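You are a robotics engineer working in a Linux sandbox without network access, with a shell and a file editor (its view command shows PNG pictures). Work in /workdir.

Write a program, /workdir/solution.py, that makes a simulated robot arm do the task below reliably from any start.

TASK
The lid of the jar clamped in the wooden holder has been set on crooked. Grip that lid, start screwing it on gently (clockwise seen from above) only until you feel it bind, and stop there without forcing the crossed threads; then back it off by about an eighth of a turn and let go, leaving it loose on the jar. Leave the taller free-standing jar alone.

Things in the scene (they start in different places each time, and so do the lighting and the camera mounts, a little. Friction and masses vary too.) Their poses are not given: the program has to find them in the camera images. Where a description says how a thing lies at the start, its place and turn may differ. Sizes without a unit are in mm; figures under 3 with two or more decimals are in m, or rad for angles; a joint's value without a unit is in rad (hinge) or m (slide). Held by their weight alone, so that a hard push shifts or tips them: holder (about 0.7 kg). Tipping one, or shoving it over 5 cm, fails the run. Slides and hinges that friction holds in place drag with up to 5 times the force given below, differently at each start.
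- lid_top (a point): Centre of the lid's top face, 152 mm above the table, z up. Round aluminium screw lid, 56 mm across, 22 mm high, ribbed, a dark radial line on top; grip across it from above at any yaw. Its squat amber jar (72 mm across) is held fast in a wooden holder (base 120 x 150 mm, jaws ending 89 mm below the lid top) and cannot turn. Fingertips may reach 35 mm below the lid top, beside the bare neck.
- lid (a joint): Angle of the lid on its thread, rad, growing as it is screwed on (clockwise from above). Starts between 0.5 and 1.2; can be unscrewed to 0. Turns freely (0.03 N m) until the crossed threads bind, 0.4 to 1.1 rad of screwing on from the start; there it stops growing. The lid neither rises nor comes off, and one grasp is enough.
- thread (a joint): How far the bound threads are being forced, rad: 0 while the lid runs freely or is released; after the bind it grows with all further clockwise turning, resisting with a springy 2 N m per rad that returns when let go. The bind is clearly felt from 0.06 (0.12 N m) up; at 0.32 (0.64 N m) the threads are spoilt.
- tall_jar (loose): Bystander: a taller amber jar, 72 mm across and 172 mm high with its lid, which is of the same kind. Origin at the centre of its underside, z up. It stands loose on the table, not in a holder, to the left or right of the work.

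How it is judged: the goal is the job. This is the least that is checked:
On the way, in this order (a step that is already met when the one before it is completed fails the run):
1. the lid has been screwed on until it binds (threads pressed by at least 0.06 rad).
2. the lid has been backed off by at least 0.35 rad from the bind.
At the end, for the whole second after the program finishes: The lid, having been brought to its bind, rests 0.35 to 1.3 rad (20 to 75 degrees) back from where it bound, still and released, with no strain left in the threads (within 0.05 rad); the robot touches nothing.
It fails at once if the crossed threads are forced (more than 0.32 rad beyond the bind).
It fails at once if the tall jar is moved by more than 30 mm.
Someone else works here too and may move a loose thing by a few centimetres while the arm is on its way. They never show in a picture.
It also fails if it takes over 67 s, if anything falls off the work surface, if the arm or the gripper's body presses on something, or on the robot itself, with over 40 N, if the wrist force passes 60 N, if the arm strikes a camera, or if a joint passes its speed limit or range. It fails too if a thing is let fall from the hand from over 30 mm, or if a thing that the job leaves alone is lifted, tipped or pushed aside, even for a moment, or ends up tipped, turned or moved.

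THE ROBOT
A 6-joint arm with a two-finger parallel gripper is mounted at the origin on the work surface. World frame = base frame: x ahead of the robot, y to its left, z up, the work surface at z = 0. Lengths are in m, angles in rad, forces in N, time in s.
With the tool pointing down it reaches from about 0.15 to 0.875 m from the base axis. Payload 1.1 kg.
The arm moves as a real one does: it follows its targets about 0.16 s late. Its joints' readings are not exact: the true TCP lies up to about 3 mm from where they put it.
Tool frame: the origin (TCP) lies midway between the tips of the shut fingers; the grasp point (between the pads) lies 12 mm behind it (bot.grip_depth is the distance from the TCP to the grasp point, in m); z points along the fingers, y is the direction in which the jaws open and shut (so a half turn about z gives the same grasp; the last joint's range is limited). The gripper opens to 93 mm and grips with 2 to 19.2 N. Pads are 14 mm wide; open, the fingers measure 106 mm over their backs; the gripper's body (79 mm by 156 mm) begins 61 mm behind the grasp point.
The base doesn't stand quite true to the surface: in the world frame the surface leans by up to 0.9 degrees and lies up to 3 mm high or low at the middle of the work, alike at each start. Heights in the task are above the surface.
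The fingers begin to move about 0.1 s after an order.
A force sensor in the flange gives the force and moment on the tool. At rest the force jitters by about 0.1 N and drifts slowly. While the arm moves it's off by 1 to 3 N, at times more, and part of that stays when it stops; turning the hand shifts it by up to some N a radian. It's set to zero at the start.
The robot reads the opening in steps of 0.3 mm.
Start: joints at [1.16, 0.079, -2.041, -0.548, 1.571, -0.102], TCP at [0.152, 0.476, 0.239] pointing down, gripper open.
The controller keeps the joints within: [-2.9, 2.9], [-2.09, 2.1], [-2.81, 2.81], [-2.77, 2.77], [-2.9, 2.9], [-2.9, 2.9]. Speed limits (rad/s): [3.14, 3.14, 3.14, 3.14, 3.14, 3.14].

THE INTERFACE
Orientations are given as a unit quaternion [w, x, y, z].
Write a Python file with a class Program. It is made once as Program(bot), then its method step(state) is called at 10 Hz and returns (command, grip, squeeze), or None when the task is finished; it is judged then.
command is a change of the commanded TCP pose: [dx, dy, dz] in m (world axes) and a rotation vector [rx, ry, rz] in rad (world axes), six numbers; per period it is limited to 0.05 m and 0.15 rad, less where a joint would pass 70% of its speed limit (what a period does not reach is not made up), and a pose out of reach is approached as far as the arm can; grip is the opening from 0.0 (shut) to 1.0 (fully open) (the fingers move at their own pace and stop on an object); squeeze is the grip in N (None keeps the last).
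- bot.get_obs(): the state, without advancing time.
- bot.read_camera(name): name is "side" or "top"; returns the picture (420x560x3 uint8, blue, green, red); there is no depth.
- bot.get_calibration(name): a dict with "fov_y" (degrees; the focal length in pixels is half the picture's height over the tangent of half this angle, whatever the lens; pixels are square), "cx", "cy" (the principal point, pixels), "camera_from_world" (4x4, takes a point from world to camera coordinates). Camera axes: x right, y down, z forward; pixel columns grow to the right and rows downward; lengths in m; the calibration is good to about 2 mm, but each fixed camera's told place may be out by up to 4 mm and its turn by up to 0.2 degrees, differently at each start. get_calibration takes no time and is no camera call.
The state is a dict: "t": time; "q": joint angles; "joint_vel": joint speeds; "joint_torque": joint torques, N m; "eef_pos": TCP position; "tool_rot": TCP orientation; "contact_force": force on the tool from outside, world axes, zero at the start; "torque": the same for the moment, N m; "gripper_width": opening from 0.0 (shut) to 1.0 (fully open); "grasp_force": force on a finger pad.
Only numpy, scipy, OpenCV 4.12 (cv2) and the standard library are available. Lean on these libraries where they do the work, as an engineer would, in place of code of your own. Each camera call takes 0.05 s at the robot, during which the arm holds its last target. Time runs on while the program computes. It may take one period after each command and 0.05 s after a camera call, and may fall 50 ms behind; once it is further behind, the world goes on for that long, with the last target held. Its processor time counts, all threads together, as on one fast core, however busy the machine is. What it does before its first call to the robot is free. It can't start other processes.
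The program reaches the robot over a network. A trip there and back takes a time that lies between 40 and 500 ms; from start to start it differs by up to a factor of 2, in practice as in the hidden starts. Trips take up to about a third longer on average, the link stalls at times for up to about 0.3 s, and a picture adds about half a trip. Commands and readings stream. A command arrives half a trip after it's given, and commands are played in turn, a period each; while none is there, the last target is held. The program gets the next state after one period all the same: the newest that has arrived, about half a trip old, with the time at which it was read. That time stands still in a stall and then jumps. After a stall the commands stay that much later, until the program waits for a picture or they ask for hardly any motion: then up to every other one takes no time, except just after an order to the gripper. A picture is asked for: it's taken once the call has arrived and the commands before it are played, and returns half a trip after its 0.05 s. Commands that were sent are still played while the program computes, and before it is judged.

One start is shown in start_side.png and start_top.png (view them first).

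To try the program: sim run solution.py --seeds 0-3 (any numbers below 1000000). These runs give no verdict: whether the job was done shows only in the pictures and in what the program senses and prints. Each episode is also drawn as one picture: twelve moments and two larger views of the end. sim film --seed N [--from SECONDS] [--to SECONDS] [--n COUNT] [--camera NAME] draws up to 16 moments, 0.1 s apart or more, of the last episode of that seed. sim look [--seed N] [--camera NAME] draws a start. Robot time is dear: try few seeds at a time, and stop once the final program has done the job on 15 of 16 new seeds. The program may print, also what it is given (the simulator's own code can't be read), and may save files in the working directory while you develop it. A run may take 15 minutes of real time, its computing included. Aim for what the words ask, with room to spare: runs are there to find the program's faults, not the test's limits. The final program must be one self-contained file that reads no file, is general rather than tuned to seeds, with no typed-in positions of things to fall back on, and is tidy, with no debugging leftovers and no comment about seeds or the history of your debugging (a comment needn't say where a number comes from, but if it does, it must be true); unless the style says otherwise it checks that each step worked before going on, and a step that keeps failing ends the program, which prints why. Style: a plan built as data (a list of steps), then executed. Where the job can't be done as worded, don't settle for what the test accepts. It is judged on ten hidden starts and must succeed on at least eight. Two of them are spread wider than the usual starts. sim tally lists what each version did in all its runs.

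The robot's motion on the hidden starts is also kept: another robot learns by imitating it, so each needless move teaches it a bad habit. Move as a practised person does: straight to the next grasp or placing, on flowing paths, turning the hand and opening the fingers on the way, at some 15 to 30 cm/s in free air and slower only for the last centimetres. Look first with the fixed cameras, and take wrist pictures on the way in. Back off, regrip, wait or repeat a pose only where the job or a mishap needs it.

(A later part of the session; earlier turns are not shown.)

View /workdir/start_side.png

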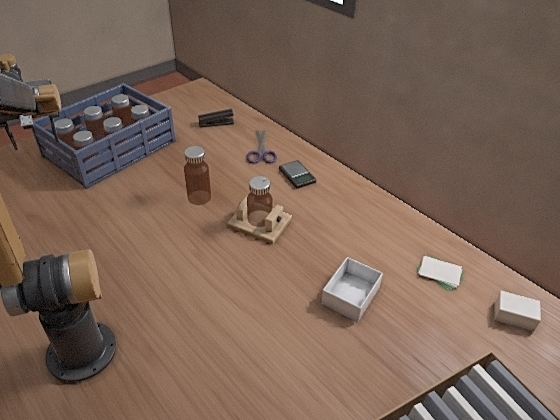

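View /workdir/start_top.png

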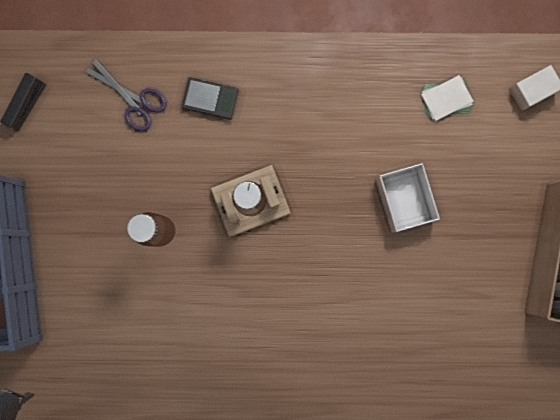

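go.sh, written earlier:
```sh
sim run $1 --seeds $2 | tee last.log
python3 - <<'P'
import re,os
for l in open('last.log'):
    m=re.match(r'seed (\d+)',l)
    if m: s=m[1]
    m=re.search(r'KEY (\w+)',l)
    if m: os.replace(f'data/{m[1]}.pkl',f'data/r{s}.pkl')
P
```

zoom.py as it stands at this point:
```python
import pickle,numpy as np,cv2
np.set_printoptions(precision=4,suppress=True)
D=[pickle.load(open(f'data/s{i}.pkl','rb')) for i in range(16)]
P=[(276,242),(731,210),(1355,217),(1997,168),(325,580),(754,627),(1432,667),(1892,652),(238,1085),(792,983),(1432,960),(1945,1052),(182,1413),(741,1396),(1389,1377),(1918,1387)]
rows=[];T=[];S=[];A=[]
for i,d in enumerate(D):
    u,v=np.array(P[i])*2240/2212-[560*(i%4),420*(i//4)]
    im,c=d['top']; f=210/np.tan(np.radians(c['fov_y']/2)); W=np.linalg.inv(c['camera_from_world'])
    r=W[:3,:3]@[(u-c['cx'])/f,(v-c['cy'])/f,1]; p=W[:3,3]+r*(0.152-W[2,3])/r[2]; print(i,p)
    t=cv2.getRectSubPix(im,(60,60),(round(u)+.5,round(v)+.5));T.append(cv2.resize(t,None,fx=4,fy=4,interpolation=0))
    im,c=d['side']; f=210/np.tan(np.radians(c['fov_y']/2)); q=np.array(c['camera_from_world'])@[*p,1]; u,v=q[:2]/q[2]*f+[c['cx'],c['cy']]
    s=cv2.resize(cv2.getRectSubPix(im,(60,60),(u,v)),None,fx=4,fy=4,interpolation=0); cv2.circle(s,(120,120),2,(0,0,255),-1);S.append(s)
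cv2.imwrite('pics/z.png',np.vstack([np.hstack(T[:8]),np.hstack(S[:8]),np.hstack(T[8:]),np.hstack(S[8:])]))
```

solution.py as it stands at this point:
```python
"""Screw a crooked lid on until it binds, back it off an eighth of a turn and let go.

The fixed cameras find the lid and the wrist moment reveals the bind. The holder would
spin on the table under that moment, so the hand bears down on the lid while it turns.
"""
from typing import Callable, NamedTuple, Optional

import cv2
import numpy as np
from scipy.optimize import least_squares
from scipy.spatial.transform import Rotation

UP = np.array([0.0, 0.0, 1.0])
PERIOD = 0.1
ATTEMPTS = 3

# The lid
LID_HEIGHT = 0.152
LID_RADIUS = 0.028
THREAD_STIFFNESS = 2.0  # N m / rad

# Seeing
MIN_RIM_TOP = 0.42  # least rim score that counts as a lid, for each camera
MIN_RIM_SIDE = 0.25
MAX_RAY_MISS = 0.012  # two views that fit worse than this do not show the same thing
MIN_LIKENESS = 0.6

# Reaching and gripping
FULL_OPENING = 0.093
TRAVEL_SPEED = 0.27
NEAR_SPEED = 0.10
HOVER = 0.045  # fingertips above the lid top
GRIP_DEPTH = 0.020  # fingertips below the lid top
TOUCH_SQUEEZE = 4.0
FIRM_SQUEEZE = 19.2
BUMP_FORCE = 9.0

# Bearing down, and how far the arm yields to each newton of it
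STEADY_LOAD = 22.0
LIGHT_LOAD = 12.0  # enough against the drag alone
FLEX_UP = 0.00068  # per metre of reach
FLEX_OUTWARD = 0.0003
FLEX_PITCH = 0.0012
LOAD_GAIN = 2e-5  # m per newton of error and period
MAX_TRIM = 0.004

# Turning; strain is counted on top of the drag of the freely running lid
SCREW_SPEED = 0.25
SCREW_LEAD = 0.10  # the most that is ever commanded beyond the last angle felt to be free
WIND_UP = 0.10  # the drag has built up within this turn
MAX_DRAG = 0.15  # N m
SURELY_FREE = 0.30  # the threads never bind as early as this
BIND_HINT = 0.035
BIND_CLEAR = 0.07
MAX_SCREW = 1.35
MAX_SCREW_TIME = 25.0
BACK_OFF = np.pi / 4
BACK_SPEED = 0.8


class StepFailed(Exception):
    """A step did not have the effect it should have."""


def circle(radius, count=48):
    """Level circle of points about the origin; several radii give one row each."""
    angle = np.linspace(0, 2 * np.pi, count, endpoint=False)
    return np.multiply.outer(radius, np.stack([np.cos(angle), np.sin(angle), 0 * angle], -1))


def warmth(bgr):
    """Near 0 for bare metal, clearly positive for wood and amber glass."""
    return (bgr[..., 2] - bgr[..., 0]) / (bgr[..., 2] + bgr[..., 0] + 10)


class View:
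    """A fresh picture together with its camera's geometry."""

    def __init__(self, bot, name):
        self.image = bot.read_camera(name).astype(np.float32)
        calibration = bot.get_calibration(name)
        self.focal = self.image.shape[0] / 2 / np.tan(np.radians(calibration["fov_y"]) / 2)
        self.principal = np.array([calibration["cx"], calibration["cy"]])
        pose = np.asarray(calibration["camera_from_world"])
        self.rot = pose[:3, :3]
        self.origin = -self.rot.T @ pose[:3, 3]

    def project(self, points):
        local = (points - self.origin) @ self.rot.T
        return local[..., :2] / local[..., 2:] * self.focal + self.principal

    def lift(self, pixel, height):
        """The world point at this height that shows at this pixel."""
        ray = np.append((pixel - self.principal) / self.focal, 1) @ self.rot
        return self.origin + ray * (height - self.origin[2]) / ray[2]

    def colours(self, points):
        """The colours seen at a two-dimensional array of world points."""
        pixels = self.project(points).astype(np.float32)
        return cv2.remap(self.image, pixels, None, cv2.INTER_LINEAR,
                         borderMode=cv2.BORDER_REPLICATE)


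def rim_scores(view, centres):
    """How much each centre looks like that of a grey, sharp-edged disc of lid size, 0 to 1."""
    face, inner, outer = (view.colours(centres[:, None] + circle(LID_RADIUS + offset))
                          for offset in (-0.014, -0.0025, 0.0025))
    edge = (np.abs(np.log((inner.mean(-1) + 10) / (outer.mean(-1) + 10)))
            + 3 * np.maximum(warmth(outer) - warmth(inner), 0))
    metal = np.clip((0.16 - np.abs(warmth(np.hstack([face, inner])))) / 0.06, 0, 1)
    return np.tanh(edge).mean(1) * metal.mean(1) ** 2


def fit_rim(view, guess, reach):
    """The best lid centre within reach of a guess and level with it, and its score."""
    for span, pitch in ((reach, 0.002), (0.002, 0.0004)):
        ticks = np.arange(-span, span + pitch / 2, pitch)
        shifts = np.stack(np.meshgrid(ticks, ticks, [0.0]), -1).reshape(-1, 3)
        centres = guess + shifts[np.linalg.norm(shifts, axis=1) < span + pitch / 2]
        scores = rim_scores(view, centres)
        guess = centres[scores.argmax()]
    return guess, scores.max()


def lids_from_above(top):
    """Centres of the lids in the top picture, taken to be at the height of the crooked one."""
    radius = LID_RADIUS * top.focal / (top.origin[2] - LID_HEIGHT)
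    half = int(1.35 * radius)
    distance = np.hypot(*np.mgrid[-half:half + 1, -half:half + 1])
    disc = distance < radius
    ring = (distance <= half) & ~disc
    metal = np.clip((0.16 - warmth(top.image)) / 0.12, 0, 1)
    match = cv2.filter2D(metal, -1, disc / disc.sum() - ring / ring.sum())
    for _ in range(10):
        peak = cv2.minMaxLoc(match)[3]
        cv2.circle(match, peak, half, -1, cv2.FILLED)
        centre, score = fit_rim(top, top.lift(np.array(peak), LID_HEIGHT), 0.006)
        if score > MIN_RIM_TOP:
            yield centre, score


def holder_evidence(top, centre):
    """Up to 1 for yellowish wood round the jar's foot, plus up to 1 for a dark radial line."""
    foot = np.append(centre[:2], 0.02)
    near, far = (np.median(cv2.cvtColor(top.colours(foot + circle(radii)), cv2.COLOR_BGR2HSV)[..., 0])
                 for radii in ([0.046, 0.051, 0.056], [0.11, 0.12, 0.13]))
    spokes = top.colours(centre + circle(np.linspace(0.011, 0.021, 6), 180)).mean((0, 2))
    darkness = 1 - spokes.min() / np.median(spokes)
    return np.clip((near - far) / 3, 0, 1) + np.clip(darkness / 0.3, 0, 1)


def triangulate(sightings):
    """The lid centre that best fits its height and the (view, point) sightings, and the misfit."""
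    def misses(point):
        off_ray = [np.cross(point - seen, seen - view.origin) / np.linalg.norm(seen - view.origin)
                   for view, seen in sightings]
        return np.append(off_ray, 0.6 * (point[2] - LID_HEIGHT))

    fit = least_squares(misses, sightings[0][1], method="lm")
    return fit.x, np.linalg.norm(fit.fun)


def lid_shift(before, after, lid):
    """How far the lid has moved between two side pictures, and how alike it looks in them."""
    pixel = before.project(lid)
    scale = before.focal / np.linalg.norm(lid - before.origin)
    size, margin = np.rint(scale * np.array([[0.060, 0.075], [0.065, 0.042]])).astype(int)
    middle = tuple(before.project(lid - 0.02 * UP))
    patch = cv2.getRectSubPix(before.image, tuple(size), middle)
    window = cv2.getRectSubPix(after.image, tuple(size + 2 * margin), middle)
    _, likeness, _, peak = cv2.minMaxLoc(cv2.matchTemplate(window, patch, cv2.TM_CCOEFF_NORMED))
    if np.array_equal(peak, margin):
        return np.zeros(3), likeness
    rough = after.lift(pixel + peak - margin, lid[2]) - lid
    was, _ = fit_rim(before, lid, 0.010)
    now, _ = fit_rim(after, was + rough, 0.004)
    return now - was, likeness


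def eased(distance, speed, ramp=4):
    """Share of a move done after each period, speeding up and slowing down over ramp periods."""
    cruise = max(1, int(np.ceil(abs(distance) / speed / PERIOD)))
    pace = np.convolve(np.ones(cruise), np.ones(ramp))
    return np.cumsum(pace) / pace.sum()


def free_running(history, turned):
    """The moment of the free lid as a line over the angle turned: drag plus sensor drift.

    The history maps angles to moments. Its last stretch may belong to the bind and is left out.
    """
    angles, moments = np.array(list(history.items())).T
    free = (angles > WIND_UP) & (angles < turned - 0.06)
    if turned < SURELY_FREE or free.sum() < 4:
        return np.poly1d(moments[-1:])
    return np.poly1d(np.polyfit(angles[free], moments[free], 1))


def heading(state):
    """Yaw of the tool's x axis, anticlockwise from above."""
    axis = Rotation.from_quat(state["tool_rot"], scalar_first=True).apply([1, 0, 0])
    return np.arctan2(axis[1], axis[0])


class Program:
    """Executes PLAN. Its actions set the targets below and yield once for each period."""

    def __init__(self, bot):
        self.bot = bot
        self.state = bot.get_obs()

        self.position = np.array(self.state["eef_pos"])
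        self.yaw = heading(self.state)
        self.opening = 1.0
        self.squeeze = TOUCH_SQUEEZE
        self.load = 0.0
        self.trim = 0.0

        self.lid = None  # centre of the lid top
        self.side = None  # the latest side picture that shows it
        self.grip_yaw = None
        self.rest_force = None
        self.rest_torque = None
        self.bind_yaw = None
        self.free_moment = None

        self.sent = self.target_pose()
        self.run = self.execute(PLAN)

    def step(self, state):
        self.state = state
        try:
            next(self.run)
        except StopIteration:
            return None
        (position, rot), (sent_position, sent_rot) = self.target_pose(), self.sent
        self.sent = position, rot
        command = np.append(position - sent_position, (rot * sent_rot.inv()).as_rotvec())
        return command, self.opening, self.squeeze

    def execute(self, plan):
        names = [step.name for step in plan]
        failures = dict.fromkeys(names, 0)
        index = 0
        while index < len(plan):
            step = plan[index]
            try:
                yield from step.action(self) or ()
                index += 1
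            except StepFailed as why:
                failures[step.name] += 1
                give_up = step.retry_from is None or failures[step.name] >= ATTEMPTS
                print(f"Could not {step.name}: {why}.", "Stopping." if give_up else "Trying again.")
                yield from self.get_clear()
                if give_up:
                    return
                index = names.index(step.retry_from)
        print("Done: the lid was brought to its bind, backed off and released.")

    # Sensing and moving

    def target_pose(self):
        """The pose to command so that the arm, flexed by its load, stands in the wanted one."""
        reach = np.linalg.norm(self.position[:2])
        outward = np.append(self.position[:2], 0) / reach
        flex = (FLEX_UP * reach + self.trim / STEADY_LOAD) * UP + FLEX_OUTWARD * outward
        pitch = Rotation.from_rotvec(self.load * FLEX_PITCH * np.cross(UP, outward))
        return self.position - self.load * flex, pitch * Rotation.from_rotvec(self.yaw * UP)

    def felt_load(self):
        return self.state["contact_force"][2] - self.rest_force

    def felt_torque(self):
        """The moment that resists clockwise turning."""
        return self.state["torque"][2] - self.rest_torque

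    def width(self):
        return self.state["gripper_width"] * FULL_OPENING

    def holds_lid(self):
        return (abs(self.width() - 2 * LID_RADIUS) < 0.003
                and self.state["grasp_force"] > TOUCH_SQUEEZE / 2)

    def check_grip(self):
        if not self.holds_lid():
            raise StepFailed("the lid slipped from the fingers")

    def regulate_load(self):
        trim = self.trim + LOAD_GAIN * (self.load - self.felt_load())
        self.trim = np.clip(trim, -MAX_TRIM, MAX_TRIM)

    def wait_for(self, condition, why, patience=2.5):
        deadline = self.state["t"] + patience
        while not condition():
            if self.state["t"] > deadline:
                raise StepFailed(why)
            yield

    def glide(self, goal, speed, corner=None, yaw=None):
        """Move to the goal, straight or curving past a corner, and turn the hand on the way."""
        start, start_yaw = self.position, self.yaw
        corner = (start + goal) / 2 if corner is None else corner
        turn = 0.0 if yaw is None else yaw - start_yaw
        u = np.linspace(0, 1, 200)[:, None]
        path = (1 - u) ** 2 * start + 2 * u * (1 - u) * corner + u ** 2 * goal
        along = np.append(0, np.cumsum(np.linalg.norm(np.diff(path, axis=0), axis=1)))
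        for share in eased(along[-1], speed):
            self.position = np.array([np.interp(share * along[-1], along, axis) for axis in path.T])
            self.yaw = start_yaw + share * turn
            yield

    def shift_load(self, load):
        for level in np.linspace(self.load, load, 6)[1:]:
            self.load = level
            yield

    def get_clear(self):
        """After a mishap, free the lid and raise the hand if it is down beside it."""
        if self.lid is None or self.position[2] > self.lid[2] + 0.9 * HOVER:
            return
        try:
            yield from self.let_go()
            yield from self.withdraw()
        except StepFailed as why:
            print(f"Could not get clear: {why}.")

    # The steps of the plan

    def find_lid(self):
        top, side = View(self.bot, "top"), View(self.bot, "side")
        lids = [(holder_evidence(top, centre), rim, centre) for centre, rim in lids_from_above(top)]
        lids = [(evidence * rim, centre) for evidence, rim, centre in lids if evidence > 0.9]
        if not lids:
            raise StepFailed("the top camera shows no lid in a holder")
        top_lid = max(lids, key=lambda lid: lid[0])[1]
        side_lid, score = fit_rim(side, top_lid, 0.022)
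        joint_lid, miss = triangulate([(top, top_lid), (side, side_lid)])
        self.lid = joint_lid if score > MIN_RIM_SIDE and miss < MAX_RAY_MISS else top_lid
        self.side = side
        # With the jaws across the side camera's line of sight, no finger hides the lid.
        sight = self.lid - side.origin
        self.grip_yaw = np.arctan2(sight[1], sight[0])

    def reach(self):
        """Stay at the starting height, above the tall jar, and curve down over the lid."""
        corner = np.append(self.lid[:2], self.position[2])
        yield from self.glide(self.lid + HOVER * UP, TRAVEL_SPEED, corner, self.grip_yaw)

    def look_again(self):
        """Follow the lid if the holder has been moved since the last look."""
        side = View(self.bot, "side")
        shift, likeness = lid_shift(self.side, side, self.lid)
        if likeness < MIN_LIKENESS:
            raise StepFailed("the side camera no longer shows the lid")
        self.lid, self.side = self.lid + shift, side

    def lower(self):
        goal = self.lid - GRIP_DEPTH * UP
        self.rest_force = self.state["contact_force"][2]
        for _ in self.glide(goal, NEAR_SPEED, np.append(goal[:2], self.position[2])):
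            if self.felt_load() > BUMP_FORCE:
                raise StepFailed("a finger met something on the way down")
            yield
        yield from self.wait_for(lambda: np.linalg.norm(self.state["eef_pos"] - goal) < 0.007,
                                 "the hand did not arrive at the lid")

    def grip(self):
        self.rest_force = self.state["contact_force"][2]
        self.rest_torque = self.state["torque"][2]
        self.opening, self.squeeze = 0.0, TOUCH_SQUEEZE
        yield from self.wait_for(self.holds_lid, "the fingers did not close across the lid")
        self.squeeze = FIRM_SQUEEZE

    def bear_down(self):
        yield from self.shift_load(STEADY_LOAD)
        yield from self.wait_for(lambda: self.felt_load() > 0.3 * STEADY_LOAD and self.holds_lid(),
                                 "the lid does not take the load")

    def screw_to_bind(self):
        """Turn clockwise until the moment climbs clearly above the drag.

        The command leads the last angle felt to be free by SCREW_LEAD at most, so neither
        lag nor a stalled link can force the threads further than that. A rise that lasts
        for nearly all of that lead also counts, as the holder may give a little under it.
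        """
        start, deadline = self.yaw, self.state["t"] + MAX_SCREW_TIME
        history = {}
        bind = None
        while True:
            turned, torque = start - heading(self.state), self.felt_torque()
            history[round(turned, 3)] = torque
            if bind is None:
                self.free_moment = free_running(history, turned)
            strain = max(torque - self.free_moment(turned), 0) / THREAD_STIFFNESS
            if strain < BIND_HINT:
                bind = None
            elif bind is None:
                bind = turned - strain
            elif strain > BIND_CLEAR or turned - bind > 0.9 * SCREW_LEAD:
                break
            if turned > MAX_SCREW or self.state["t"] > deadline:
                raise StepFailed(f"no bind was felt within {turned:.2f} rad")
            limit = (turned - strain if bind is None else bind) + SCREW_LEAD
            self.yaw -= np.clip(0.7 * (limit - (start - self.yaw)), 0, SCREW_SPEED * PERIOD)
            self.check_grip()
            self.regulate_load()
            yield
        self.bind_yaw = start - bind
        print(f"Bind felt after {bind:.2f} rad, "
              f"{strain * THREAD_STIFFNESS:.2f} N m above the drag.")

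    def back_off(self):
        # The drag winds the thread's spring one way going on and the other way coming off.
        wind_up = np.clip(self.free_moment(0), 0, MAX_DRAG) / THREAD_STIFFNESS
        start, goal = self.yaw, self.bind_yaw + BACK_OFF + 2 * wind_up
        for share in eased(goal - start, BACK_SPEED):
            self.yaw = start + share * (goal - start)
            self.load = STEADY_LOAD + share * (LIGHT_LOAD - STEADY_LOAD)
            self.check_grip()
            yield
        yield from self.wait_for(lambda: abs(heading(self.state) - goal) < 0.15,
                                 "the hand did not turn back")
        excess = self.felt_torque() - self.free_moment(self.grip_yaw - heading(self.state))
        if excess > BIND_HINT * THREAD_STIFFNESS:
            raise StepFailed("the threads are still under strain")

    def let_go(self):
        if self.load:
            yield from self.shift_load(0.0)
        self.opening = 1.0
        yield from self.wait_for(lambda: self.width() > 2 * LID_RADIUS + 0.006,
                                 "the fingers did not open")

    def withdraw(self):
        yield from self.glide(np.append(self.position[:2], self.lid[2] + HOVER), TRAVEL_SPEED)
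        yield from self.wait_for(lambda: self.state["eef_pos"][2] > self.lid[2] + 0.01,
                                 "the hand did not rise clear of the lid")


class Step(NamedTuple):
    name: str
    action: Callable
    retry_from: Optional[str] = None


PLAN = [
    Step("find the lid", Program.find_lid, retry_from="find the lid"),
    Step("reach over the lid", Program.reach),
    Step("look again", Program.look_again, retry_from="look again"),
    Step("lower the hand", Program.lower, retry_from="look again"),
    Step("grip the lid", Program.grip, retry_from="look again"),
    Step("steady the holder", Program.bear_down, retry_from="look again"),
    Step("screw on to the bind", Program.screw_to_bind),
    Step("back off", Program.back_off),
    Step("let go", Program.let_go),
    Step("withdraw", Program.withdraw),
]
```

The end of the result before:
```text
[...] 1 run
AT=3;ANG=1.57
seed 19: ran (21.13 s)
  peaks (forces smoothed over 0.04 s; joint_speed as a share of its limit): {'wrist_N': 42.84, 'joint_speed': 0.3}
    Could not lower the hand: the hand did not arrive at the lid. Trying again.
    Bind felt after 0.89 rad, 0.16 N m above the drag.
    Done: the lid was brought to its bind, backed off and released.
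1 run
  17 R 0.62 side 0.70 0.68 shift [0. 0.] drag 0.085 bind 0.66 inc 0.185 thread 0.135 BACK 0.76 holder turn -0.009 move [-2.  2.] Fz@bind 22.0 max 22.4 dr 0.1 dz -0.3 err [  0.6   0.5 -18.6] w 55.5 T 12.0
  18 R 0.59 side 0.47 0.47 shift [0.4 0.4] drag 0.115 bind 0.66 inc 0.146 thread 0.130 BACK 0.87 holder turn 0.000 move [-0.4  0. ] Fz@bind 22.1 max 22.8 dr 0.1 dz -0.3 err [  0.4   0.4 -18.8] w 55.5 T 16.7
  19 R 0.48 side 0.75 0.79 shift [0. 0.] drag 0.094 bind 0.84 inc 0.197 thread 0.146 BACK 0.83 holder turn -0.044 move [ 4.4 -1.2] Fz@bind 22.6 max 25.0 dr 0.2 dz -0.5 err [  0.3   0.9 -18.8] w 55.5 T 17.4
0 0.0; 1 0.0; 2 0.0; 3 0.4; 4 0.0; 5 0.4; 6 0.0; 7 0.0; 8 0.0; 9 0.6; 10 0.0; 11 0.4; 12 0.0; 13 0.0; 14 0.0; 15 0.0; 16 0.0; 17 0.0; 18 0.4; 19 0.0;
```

```bash
cd /workdir; python3 - <<'E'
s=open('solution.py').read()
def rep(a,b):
    global s
    assert s.count(a)==1,a
    s=s.replace(a,b)
rep('''        for _ in self.glide(goal, NEAR_SPEED, np.append(goal[:2], self.position[2])):
''','''        descent = self.glide(goal, NEAR_SPEED, np.append(goal[:2], self.position[2]))
        arrival = self.wait_for(lambda: np.linalg.norm(self.state["eef_pos"] - goal) < 0.007,
                                "the hand did not arrive at the lid")
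        for _ in chain(descent, arrival):
''')
rep('''        yield from self.wait_for(lambda: np.linalg.norm(self.state["eef_pos"] - goal) < 0.007,
                                 "the hand did not arrive at the lid")
''','')
rep('from typing','from itertools import chain\nfrom typing')
rep('''        yield from self.wait_for(self.holds_lid, "the fingers did not close across the lid")
''','''        yield from self.wait_for(lambda: self.holds_lid() or self.width() < LID_RADIUS,
                                 "the fingers did not close across the lid")
        if not self.holds_lid():
            raise StepFailed("the fingers closed on nothing")
''')
open('solution.py','w').write(s)
E
(cat solution.py; echo "AT=3;ANG=1.57"; cat inj.py dev_tail.py) > devi.py; bash go.sh devi.py 19 | grep -v -e drawn -e KEY -e printed
sim run solution.py --seeds 100-107 | grep -v printed
```

```text
seed 19: ran (17.94 s)
  peaks (forces smoothed over 0.04 s; joint_speed as a share of its limit): {'wrist_N': 40.39, 'joint_speed': 0.3}
    Could not lower the hand: a finger met something on the way down. Trying again.
    Bind felt after 0.88 rad, 0.16 N m above the drag.
    Done: the lid was brought to its bind, backed off and released.
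1 run
seed 100: ran (14.02 s)
  peaks (forces smoothed over 0.04 s; joint_speed as a share of its limit): {'wrist_N': 25.9, 'joint_speed': 0.24}
    Bind felt after 0.78 rad, 0.15 N m above the drag.
    Done: the lid was brought to its bind, backed off and released.
seed 101: ran (14.44 s)
  peaks (forces smoothed over 0.04 s; joint_speed as a share of its limit): {'wrist_N': 23.69, 'joint_speed': 0.24}
    Bind felt after 0.89 rad, 0.15 N m above the drag.
    Done: the lid was brought to its bind, backed off and released.
seed 102: ran (16.06 s)
  peaks (forces smoothed over 0.04 s; joint_speed as a share of its limit): {'wrist_N': 27.71, 'joint_speed': 0.25}
    Bind felt after 1.07 rad, 0.15 N m above the drag.
    Done: the lid was brought to its bind, backed off and released.
seed 103: ran (16.57 s)
  peaks (forces smoothed over 0.04 s; joint_speed as a share of its limit): {'wrist_N': 27.27, 'joint_speed': 0.24}
    Bind felt after 1.10 rad, 0.15 N m above the drag.
    Done: the lid was brought to its bind, backed off and released.
seed 104: ran (14.08 s)
  peaks (forces smoothed over 0.04 s; joint_speed as a share of its limit): {'wrist_N': 32.89, 'joint_speed': 0.25}
    Bind felt after 0.98 rad, 0.14 N m above the drag.
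    Done: the lid was brought to its bind, backed off and released.
seed 105: ran (13.61 s)
  peaks (forces smoothed over 0.04 s; joint_speed as a share of its limit): {'wrist_N': 25.55, 'joint_speed': 0.25}
    Bind felt after 0.79 rad, 0.17 N m above the drag.
    Done: the lid was brought to its bind, backed off and released.
seed 106: ran (14.71 s)
  peaks (forces smoothed over 0.04 s; joint_speed as a share of its limit): {'wrist_N': 32.4, 'joint_speed': 0.25}
    Bind felt after 0.89 rad, 0.14 N m above the drag.
    Done: the lid was brought to its bind, backed off and released.
seed 107: ran (14.08 s)
  peaks (forces smoothed over 0.04 s; joint_speed as a share of its limit): {'wrist_N': 30.84, 'joint_speed': 0.24}
    Bind felt after 0.89 rad, 0.14 N m above the drag.
    Done: the lid was brought to its bind, backed off and released.
seed 100 drawn, picture: /workdir/pics/film_50_100.png
seed 101 drawn, picture: /workdir/pics/film_50_101.png
seed 102 drawn, picture: /workdir/pics/film_50_102.png
seed 103 drawn, picture: /workdir/pics/film_50_103.png
seed 104 drawn, picture: /workdir/pics/film_50_104.png
seed 105 drawn, picture: /workdir/pics/film_50_105.png
seed 106 drawn, picture: /workdir/pics/film_50_106.png
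seed 107 drawn, picture: /workdir/pics/film_50_107.png
8 run
```

```bash
cd /workdir; sim run solution.py --seeds 108-115 | grep -v -e printed -e drawn; python3 - <<'E'
import cv2,glob,numpy as np
T=[]
for s in range(100,116):
    im=cv2.imread(glob.glob(f'pics/film_*_{s}.png')[0])
    a=cv2.resize(im[60:170,80:220],None,fx=2,fy=2,interpolation=cv2.INTER_CUBIC); b=im[675+120:675+340,600+160:600+440]
    t=np.hstack([a,b]); cv2.putText(t,str(s),(5,210),0,.6,(0,255,0),2); T.append(t)
cv2.imwrite('pics/z.png',np.vstack([np.hstack(T[i:i+4]) for i in range(0,16,4)]))
E
sim tally; cat solution.py
```

View /workdir/pics/z.png

View /workdir/pics/film_50_103.png

```text
seed 108: ran (15.22 s)
  peaks (forces smoothed over 0.04 s; joint_speed as a share of its limit): {'wrist_N': 27.9, 'joint_speed': 0.25}
    Bind felt after 0.99 rad, 0.15 N m above the drag.
    Done: the lid was brought to its bind, backed off and released.
seed 109: ran (15.03 s)
  peaks (forces smoothed over 0.04 s; joint_speed as a share of its limit): {'wrist_N': 32.4, 'joint_speed': 0.25}
    Bind felt after 1.06 rad, 0.14 N m above the drag.
    Done: the lid was brought to its bind, backed off and released.
seed 110: ran (13.67 s)
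  peaks (forces smoothed over 0.04 s; joint_speed as a share of its limit): {'wrist_N': 24.6, 'joint_speed': 0.25}
    Bind felt after 0.68 rad, 0.13 N m above the drag.
    Done: the lid was brought to its bind, backed off and released.
seed 111: ran (13.29 s)
  peaks (forces smoothed over 0.04 s; joint_speed as a share of its limit): {'wrist_N': 30.21, 'joint_speed': 0.24}
    Bind felt after 0.73 rad, 0.15 N m above the drag.
    Done: the lid was brought to its bind, backed off and released.
seed 112: ran (13.17 s)
  peaks (forces smoothed over 0.04 s; joint_speed as a share of its limit): {'wrist_N': 29.68, 'joint_speed': 0.25}
    Bind felt after 0.60 rad, 0.16 N m above the drag.
    Done: the lid was brought to its bind, backed off and released.
seed 113: ran (11.97 s)
  peaks (forces smoothed over 0.04 s; joint_speed as a share of its limit): {'wrist_N': 31.49, 'joint_speed': 0.25}
    Bind felt after 0.56 rad, 0.13 N m above the drag.
    Done: the lid was brought to its bind, backed off and released.
seed 114: ran (15.04 s)
  peaks (forces smoothed over 0.04 s; joint_speed as a share of its limit): {'wrist_N': 26.82, 'joint_speed': 0.25}
    Bind felt after 1.11 rad, 0.16 N m above the drag.
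    Done: the lid was brought to its bind, backed off and released.
seed 115: ran (12.67 s)
  peaks (forces smoothed over 0.04 s; joint_speed as a share of its limit): {'wrist_N': 27.74, 'joint_speed': 0.25}
    Bind felt after 0.59 rad, 0.15 N m above the drag.
    Done: the lid was brought to its bind, backed off and released.
8 run
version 1, cap.py: 16 runs, on seeds 0-15; peak wrist force 0 N, highest fall 0 mm, largest shift of a thing to be left alone 0 mm
version 2, exp.py: 2 runs, on seeds 0-1; peak wrist force 5 N, highest fall 0 mm, largest shift of a thing to be left alone 0 mm
version 3, exp.py: 3 runs, on seeds 0-2; peak wrist force 23 N, highest fall 0 mm, largest shift of a thing to be left alone 0 mm
version 4, dev.py: 4 runs, on seeds 0-3; peak wrist force 32 N, highest fall 0 mm, largest shift of a thing to be left alone 0 mm
version 5, dev.py: 7 runs, on seeds 4-10; peak wrist force 35 N, highest fall 0 mm, largest shift of a thing to be left alone 0 mm
version 6, dev.py: 6 runs, on seeds 11-16; peak wrist force 32 N, highest fall 0 mm, largest shift of a thing to be left alone 0 mm
version 7, devi.py: 1 runs, on seeds 17; peak wrist force 23 N, highest fall 0 mm, largest shift of a thing to be left alone 0 mm
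version 8, devi.py: 1 runs, on seeds 18; peak wrist force 22 N, highest fall 0 mm, largest shift of a thing to be left alone 0 mm
version 9, devi.py: 1 runs, on seeds 19; peak wrist force 43 N, highest fall 0 mm, largest shift of a thing to be left alone 0 mm
version 10, devi.py: 1 runs, on seeds 19; peak wrist force 40 N, highest fall 0 mm, largest shift of a thing to be left alone 0 mm
version 11, solution.py as it stands: 16 runs, on seeds 100-115; peak wrist force 33 N, highest fall 0 mm, largest shift of a thing to be left alone 0 mm
"""Screw a crooked lid on until it binds, back it off an eighth of a turn and let go.

The fixed cameras find the lid and the wrist moment reveals the bind. The holder would
spin on the table under that moment, so the hand bears down on the lid while it turns.
"""
from itertools import chain
from typing import Callable, NamedTuple, Optional

import cv2
import numpy as np
from scipy.optimize import least_squares
from scipy.spatial.transform import Rotation

UP = np.array([0.0, 0.0, 1.0])
PERIOD = 0.1
ATTEMPTS = 3

# The lid
LID_HEIGHT = 0.152
LID_RADIUS = 0.028
THREAD_STIFFNESS = 2.0  # N m / rad

# Seeing
MIN_RIM_TOP = 0.42  # least rim score that counts as a lid, for each camera
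MIN_RIM_SIDE = 0.25
MAX_RAY_MISS = 0.012  # two views that fit worse than this do not show the same thing
MIN_LIKENESS = 0.6

# Reaching and gripping
FULL_OPENING = 0.093
TRAVEL_SPEED = 0.27
NEAR_SPEED = 0.10
HOVER = 0.045  # fingertips above the lid top
GRIP_DEPTH = 0.020  # fingertips below the lid top
TOUCH_SQUEEZE = 4.0
FIRM_SQUEEZE = 19.2
BUMP_FORCE = 9.0

# Bearing down, and how far the arm yields to each newton of it
STEADY_LOAD = 22.0
LIGHT_LOAD = 12.0  # enough against the drag alone
FLEX_UP = 0.00068  # per metre of reach
FLEX_OUTWARD = 0.0003
FLEX_PITCH = 0.0012
LOAD_GAIN = 2e-5  # m per newton of error and period
MAX_TRIM = 0.004

# Turning; strain is counted on top of the drag of the freely running lid
SCREW_SPEED = 0.25
SCREW_LEAD = 0.10  # the most that is ever commanded beyond the last angle felt to be free
WIND_UP = 0.10  # the drag has built up within this turn
MAX_DRAG = 0.15  # N m
SURELY_FREE = 0.30  # the threads never bind as early as this
BIND_HINT = 0.035
BIND_CLEAR = 0.07
MAX_SCREW = 1.35
MAX_SCREW_TIME = 25.0
BACK_OFF = np.pi / 4
BACK_SPEED = 0.8


class StepFailed(Exception):
    """A step did not have the effect it should have."""


def circle(radius, count=48):
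    """Level circle of points about the origin; several radii give one row each."""
    angle = np.linspace(0, 2 * np.pi, count, endpoint=False)
    return np.multiply.outer(radius, np.stack([np.cos(angle), np.sin(angle), 0 * angle], -1))


def warmth(bgr):
    """Near 0 for bare metal, clearly positive for wood and amber glass."""
    return (bgr[..., 2] - bgr[..., 0]) / (bgr[..., 2] + bgr[..., 0] + 10)


class View:
    """A fresh picture together with its camera's geometry."""

    def __init__(self, bot, name):
        self.image = bot.read_camera(name).astype(np.float32)
        calibration = bot.get_calibration(name)
        self.focal = self.image.shape[0] / 2 / np.tan(np.radians(calibration["fov_y"]) / 2)
        self.principal = np.array([calibration["cx"], calibration["cy"]])
        pose = np.asarray(calibration["camera_from_world"])
        self.rot = pose[:3, :3]
        self.origin = -self.rot.T @ pose[:3, 3]

    def project(self, points):
        local = (points - self.origin) @ self.rot.T
        return local[..., :2] / local[..., 2:] * self.focal + self.principal

    def lift(self, pixel, height):
        """The world point at this height that shows at this pixel."""
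        ray = np.append((pixel - self.principal) / self.focal, 1) @ self.rot
        return self.origin + ray * (height - self.origin[2]) / ray[2]

    def colours(self, points):
        """The colours seen at a two-dimensional array of world points."""
        pixels = self.project(points).astype(np.float32)
        return cv2.remap(self.image, pixels, None, cv2.INTER_LINEAR,
                         borderMode=cv2.BORDER_REPLICATE)


def rim_scores(view, centres):
    """How much each centre looks like that of a grey, sharp-edged disc of lid size, 0 to 1."""
    face, inner, outer = (view.colours(centres[:, None] + circle(LID_RADIUS + offset))
                          for offset in (-0.014, -0.0025, 0.0025))
    edge = (np.abs(np.log((inner.mean(-1) + 10) / (outer.mean(-1) + 10)))
            + 3 * np.maximum(warmth(outer) - warmth(inner), 0))
    metal = np.clip((0.16 - np.abs(warmth(np.hstack([face, inner])))) / 0.06, 0, 1)
    return np.tanh(edge).mean(1) * metal.mean(1) ** 2


def fit_rim(view, guess, reach):
    """The best lid centre within reach of a guess and level with it, and its score."""
    for span, pitch in ((reach, 0.002), (0.002, 0.0004)):
        ticks = np.arange(-span, span + pitch / 2, pitch)
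        shifts = np.stack(np.meshgrid(ticks, ticks, [0.0]), -1).reshape(-1, 3)
        centres = guess + shifts[np.linalg.norm(shifts, axis=1) < span + pitch / 2]
        scores = rim_scores(view, centres)
        guess = centres[scores.argmax()]
    return guess, scores.max()


def lids_from_above(top):
    """Centres of the lids in the top picture, taken to be at the height of the crooked one."""
    radius = LID_RADIUS * top.focal / (top.origin[2] - LID_HEIGHT)
    half = int(1.35 * radius)
    distance = np.hypot(*np.mgrid[-half:half + 1, -half:half + 1])
    disc = distance < radius
    ring = (distance <= half) & ~disc
    metal = np.clip((0.16 - warmth(top.image)) / 0.12, 0, 1)
    match = cv2.filter2D(metal, -1, disc / disc.sum() - ring / ring.sum())
    for _ in range(10):
        peak = cv2.minMaxLoc(match)[3]
        cv2.circle(match, peak, half, -1, cv2.FILLED)
        centre, score = fit_rim(top, top.lift(np.array(peak), LID_HEIGHT), 0.006)
        if score > MIN_RIM_TOP:
            yield centre, score


def holder_evidence(top, centre):
    """Up to 1 for yellowish wood round the jar's foot, plus up to 1 for a dark radial line."""
    foot = np.append(centre[:2], 0.02)
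    near, far = (np.median(cv2.cvtColor(top.colours(foot + circle(radii)), cv2.COLOR_BGR2HSV)[..., 0])
                 for radii in ([0.046, 0.051, 0.056], [0.11, 0.12, 0.13]))
    spokes = top.colours(centre + circle(np.linspace(0.011, 0.021, 6), 180)).mean((0, 2))
    darkness = 1 - spokes.min() / np.median(spokes)
    return np.clip((near - far) / 3, 0, 1) + np.clip(darkness / 0.3, 0, 1)


def triangulate(sightings):
    """The lid centre that best fits its height and the (view, point) sightings, and the misfit."""
    def misses(point):
        off_ray = [np.cross(point - seen, seen - view.origin) / np.linalg.norm(seen - view.origin)
                   for view, seen in sightings]
        return np.append(off_ray, 0.6 * (point[2] - LID_HEIGHT))

    fit = least_squares(misses, sightings[0][1], method="lm")
    return fit.x, np.linalg.norm(fit.fun)


def lid_shift(before, after, lid):
    """How far the lid has moved between two side pictures, and how alike it looks in them."""
    pixel = before.project(lid)
    scale = before.focal / np.linalg.norm(lid - before.origin)
    size, margin = np.rint(scale * np.array([[0.060, 0.075], [0.065, 0.042]])).astype(int)
    middle = tuple(before.project(lid - 0.02 * UP))
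    patch = cv2.getRectSubPix(before.image, tuple(size), middle)
    window = cv2.getRectSubPix(after.image, tuple(size + 2 * margin), middle)
    _, likeness, _, peak = cv2.minMaxLoc(cv2.matchTemplate(window, patch, cv2.TM_CCOEFF_NORMED))
    if np.array_equal(peak, margin):
        return np.zeros(3), likeness
    rough = after.lift(pixel + peak - margin, lid[2]) - lid
    was, _ = fit_rim(before, lid, 0.010)
    now, _ = fit_rim(after, was + rough, 0.004)
    return now - was, likeness


def eased(distance, speed, ramp=4):
    """Share of a move done after each period, speeding up and slowing down over ramp periods."""
    cruise = max(1, int(np.ceil(abs(distance) / speed / PERIOD)))
    pace = np.convolve(np.ones(cruise), np.ones(ramp))
    return np.cumsum(pace) / pace.sum()


def free_running(history, turned):
    """The moment of the free lid as a line over the angle turned: drag plus sensor drift.

    The history maps angles to moments. Its last stretch may belong to the bind and is left out.
    """
    angles, moments = np.array(list(history.items())).T
    free = (angles > WIND_UP) & (angles < turned - 0.06)
    if turned < SURELY_FREE or free.sum() < 4:
        return np.poly1d(moments[-1:])
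    return np.poly1d(np.polyfit(angles[free], moments[free], 1))


def heading(state):
    """Yaw of the tool's x axis, anticlockwise from above."""
    axis = Rotation.from_quat(state["tool_rot"], scalar_first=True).apply([1, 0, 0])
    return np.arctan2(axis[1], axis[0])


class Program:
    """Executes PLAN. Its actions set the targets below and yield once for each period."""

    def __init__(self, bot):
        self.bot = bot
        self.state = bot.get_obs()

        self.position = np.array(self.state["eef_pos"])
        self.yaw = heading(self.state)
        self.opening = 1.0
        self.squeeze = TOUCH_SQUEEZE
        self.load = 0.0
        self.trim = 0.0

        self.lid = None  # centre of the lid top
        self.side = None  # the latest side picture that shows it
        self.grip_yaw = None
        self.rest_force = None
        self.rest_torque = None
        self.bind_yaw = None
        self.free_moment = None

        self.sent = self.target_pose()
        self.run = self.execute(PLAN)

    def step(self, state):
        self.state = state
        try:
            next(self.run)
        except StopIteration:
            return None
        (position, rot), (sent_position, sent_rot) = self.target_pose(), self.sent
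        self.sent = position, rot
        command = np.append(position - sent_position, (rot * sent_rot.inv()).as_rotvec())
        return command, self.opening, self.squeeze

    def execute(self, plan):
        names = [step.name for step in plan]
        failures = dict.fromkeys(names, 0)
        index = 0
        while index < len(plan):
            step = plan[index]
            try:
                yield from step.action(self) or ()
                index += 1
            except StepFailed as why:
                failures[step.name] += 1
                give_up = step.retry_from is None or failures[step.name] >= ATTEMPTS
                print(f"Could not {step.name}: {why}.", "Stopping." if give_up else "Trying again.")
                yield from self.get_clear()
                if give_up:
                    return
                index = names.index(step.retry_from)
        print("Done: the lid was brought to its bind, backed off and released.")

    # Sensing and moving

    def target_pose(self):
        """The pose to command so that the arm, flexed by its load, stands in the wanted one."""
        reach = np.linalg.norm(self.position[:2])
        outward = np.append(self.position[:2], 0) / reach
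        flex = (FLEX_UP * reach + self.trim / STEADY_LOAD) * UP + FLEX_OUTWARD * outward
        pitch = Rotation.from_rotvec(self.load * FLEX_PITCH * np.cross(UP, outward))
        return self.position - self.load * flex, pitch * Rotation.from_rotvec(self.yaw * UP)

    def felt_load(self):
        return self.state["contact_force"][2] - self.rest_force

    def felt_torque(self):
        """The moment that resists clockwise turning."""
        return self.state["torque"][2] - self.rest_torque

    def width(self):
        return self.state["gripper_width"] * FULL_OPENING

    def holds_lid(self):
        return (abs(self.width() - 2 * LID_RADIUS) < 0.003
                and self.state["grasp_force"] > TOUCH_SQUEEZE / 2)

    def check_grip(self):
        if not self.holds_lid():
            raise StepFailed("the lid slipped from the fingers")

    def regulate_load(self):
        trim = self.trim + LOAD_GAIN * (self.load - self.felt_load())
        self.trim = np.clip(trim, -MAX_TRIM, MAX_TRIM)

    def wait_for(self, condition, why, patience=2.5):
        deadline = self.state["t"] + patience
        while not condition():
            if self.state["t"] > deadline:
                raise StepFailed(why)
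            yield

    def glide(self, goal, speed, corner=None, yaw=None):
        """Move to the goal, straight or curving past a corner, and turn the hand on the way."""
        start, start_yaw = self.position, self.yaw
        corner = (start + goal) / 2 if corner is None else corner
        turn = 0.0 if yaw is None else yaw - start_yaw
        u = np.linspace(0, 1, 200)[:, None]
        path = (1 - u) ** 2 * start + 2 * u * (1 - u) * corner + u ** 2 * goal
        along = np.append(0, np.cumsum(np.linalg.norm(np.diff(path, axis=0), axis=1)))
        for share in eased(along[-1], speed):
            self.position = np.array([np.interp(share * along[-1], along, axis) for axis in path.T])
            self.yaw = start_yaw + share * turn
            yield

    def shift_load(self, load):
        for level in np.linspace(self.load, load, 6)[1:]:
            self.load = level
            yield

    def get_clear(self):
        """After a mishap, free the lid and raise the hand if it is down beside it."""
        if self.lid is None or self.position[2] > self.lid[2] + 0.9 * HOVER:
            return
        try:
            yield from self.let_go()
            yield from self.withdraw()
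        except StepFailed as why:
            print(f"Could not get clear: {why}.")

    # The steps of the plan

    def find_lid(self):
        top, side = View(self.bot, "top"), View(self.bot, "side")
        lids = [(holder_evidence(top, centre), rim, centre) for centre, rim in lids_from_above(top)]
        lids = [(evidence * rim, centre) for evidence, rim, centre in lids if evidence > 0.9]
        if not lids:
            raise StepFailed("the top camera shows no lid in a holder")
        top_lid = max(lids, key=lambda lid: lid[0])[1]
        side_lid, score = fit_rim(side, top_lid, 0.022)
        joint_lid, miss = triangulate([(top, top_lid), (side, side_lid)])
        self.lid = joint_lid if score > MIN_RIM_SIDE and miss < MAX_RAY_MISS else top_lid
        self.side = side
        # With the jaws across the side camera's line of sight, no finger hides the lid.
        sight = self.lid - side.origin
        self.grip_yaw = np.arctan2(sight[1], sight[0])

    def reach(self):
        """Stay at the starting height, above the tall jar, and curve down over the lid."""
        corner = np.append(self.lid[:2], self.position[2])
        yield from self.glide(self.lid + HOVER * UP, TRAVEL_SPEED, corner, self.grip_yaw)

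    def look_again(self):
        """Follow the lid if the holder has been moved since the last look."""
        side = View(self.bot, "side")
        shift, likeness = lid_shift(self.side, side, self.lid)
        if likeness < MIN_LIKENESS:
            raise StepFailed("the side camera no longer shows the lid")
        self.lid, self.side = self.lid + shift, side

    def lower(self):
        goal = self.lid - GRIP_DEPTH * UP
        self.rest_force = self.state["contact_force"][2]
        descent = self.glide(goal, NEAR_SPEED, np.append(goal[:2], self.position[2]))
        arrival = self.wait_for(lambda: np.linalg.norm(self.state["eef_pos"] - goal) < 0.007,
                                "the hand did not arrive at the lid")
        for _ in chain(descent, arrival):
            if self.felt_load() > BUMP_FORCE:
                raise StepFailed("a finger met something on the way down")
            yield

    def grip(self):
        self.rest_force = self.state["contact_force"][2]
        self.rest_torque = self.state["torque"][2]
        self.opening, self.squeeze = 0.0, TOUCH_SQUEEZE
        yield from self.wait_for(lambda: self.holds_lid() or self.width() < LID_RADIUS,
                                 "the fingers did not close across the lid")
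        if not self.holds_lid():
            raise StepFailed("the fingers closed on nothing")
        self.squeeze = FIRM_SQUEEZE

    def bear_down(self):
        yield from self.shift_load(STEADY_LOAD)
        yield from self.wait_for(lambda: self.felt_load() > 0.3 * STEADY_LOAD and self.holds_lid(),
                                 "the lid does not take the load")

    def screw_to_bind(self):
        """Turn clockwise until the moment climbs clearly above the drag.

        The command leads the last angle felt to be free by SCREW_LEAD at most, so neither
        lag nor a stalled link can force the threads further than that. A rise that lasts
        for nearly all of that lead also counts, as the holder may give a little under it.
        """
        start, deadline = self.yaw, self.state["t"] + MAX_SCREW_TIME
        history = {}
        bind = None
        while True:
            turned, torque = start - heading(self.state), self.felt_torque()
            history[round(turned, 3)] = torque
            if bind is None:
                self.free_moment = free_running(history, turned)
            strain = max(torque - self.free_moment(turned), 0) / THREAD_STIFFNESS
            if strain < BIND_HINT:
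                bind = None
            elif bind is None:
                bind = turned - strain
            elif strain > BIND_CLEAR or turned - bind > 0.9 * SCREW_LEAD:
                break
            if turned > MAX_SCREW or self.state["t"] > deadline:
                raise StepFailed(f"no bind was felt within {turned:.2f} rad")
            limit = (turned - strain if bind is None else bind) + SCREW_LEAD
            self.yaw -= np.clip(0.7 * (limit - (start - self.yaw)), 0, SCREW_SPEED * PERIOD)
            self.check_grip()
            self.regulate_load()
            yield
        self.bind_yaw = start - bind
        print(f"Bind felt after {bind:.2f} rad, "
              f"{strain * THREAD_STIFFNESS:.2f} N m above the drag.")

    def back_off(self):
        # The drag winds the thread's spring one way going on and the other way coming off.
        wind_up = np.clip(self.free_moment(0), 0, MAX_DRAG) / THREAD_STIFFNESS
        start, goal = self.yaw, self.bind_yaw + BACK_OFF + 2 * wind_up
        for share in eased(goal - start, BACK_SPEED):
            self.yaw = start + share * (goal - start)
            self.load = STEADY_LOAD + share * (LIGHT_LOAD - STEADY_LOAD)
            self.check_grip()
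            yield
        yield from self.wait_for(lambda: abs(heading(self.state) - goal) < 0.15,
                                 "the hand did not turn back")
        excess = self.felt_torque() - self.free_moment(self.grip_yaw - heading(self.state))
        if excess > BIND_HINT * THREAD_STIFFNESS:
            raise StepFailed("the threads are still under strain")

    def let_go(self):
        if self.load:
            yield from self.shift_load(0.0)
        self.opening = 1.0
        yield from self.wait_for(lambda: self.width() > 2 * LID_RADIUS + 0.006,
                                 "the fingers did not open")

    def withdraw(self):
        yield from self.glide(np.append(self.position[:2], self.lid[2] + HOVER), TRAVEL_SPEED)
        yield from self.wait_for(lambda: self.state["eef_pos"][2] > self.lid[2] + 0.01,
                                 "the hand did not rise clear of the lid")


class Step(NamedTuple):
    name: str
    action: Callable
    retry_from: Optional[str] = None


PLAN = [
    Step("find the lid", Program.find_lid, retry_from="find the lid"),
    Step("reach over the lid", Program.reach),
    Step("look again", Program.look_again, retry_from="look again"),
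    Step("lower the hand", Program.lower, retry_from="look again"),
    Step("grip the lid", Program.grip, retry_from="look again"),
    Step("steady the holder", Program.bear_down, retry_from="look again"),
    Step("screw on to the bind", Program.screw_to_bind),
    Step("back off", Program.back_off),
    Step("let go", Program.let_go),
    Step("withdraw", Program.withdraw),
]
```

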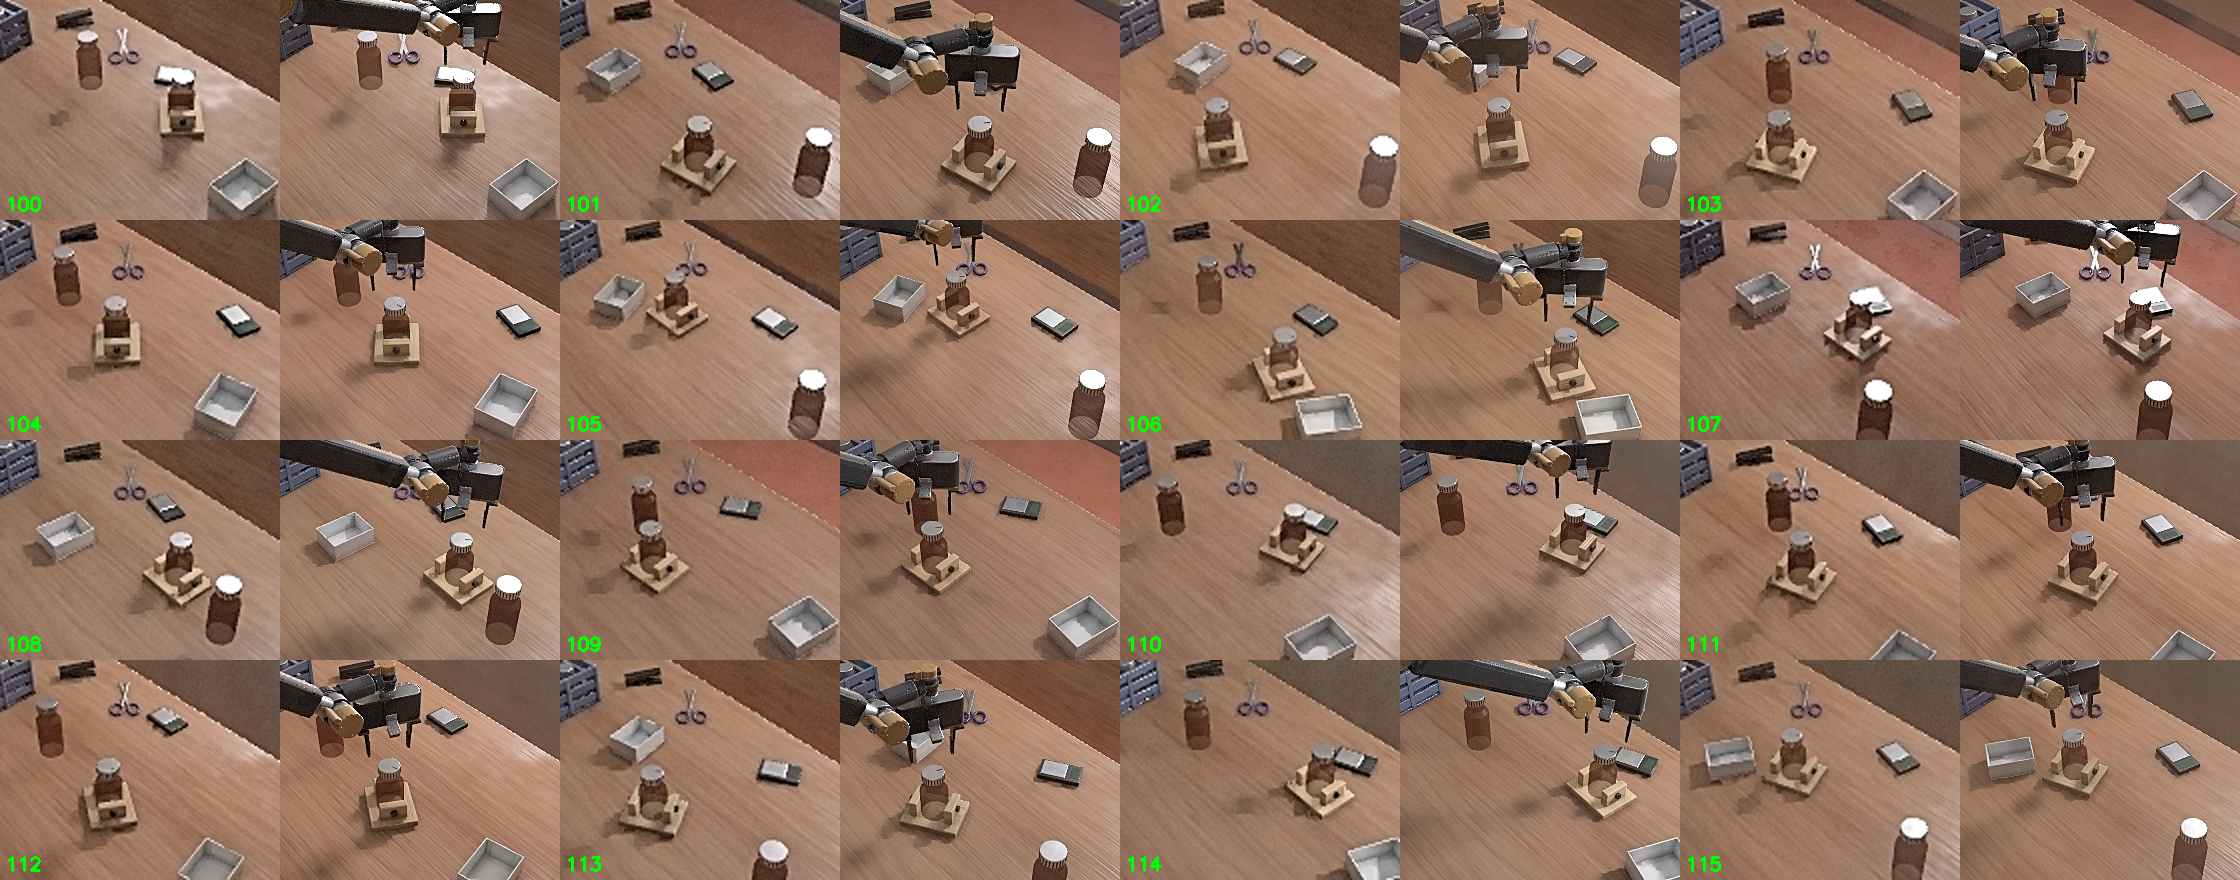

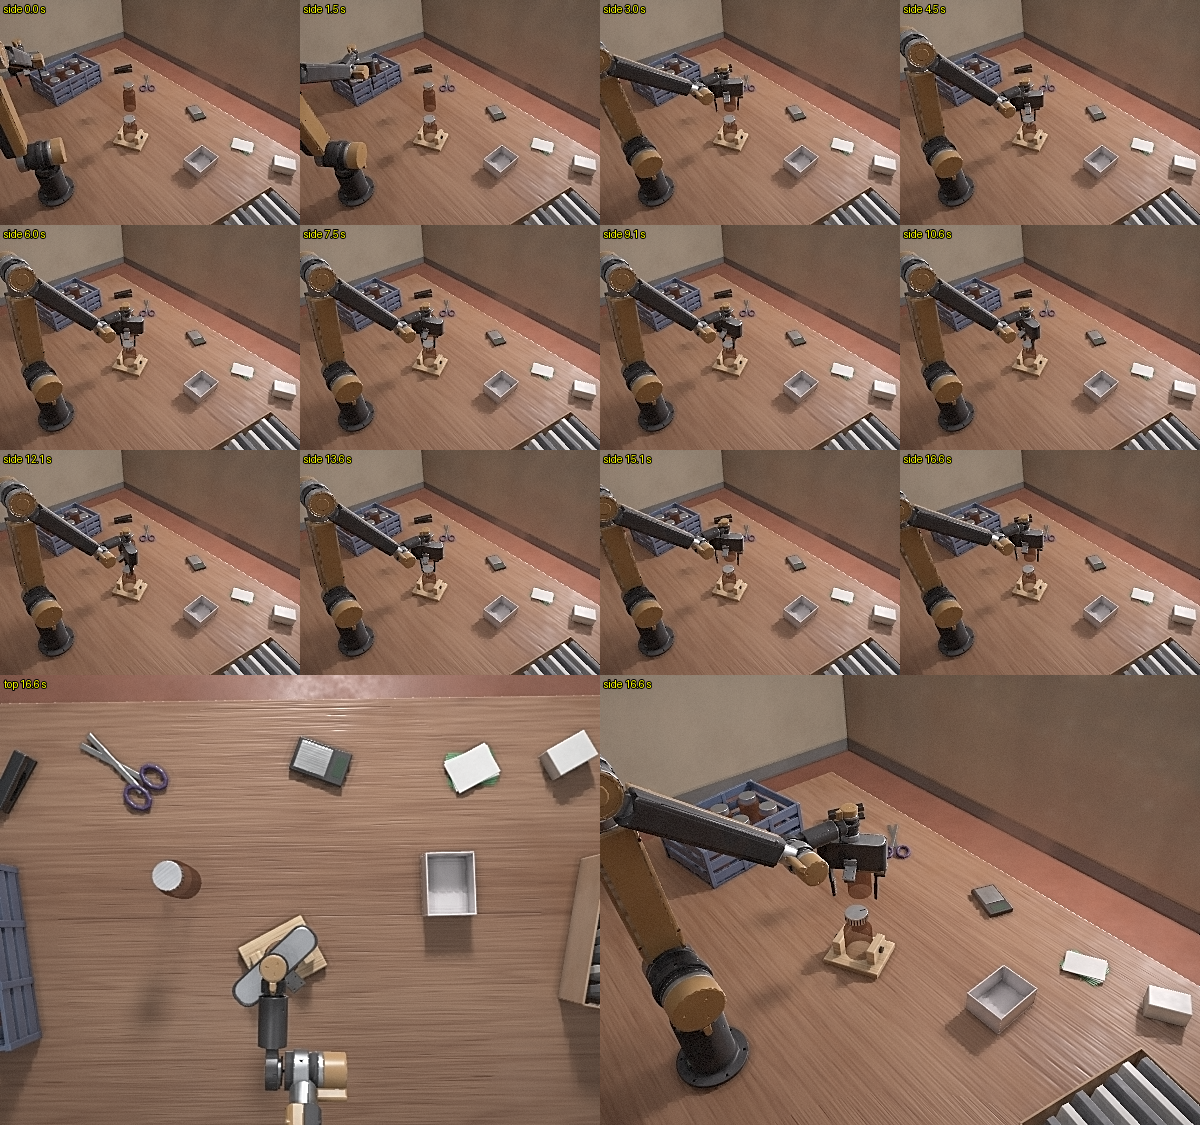

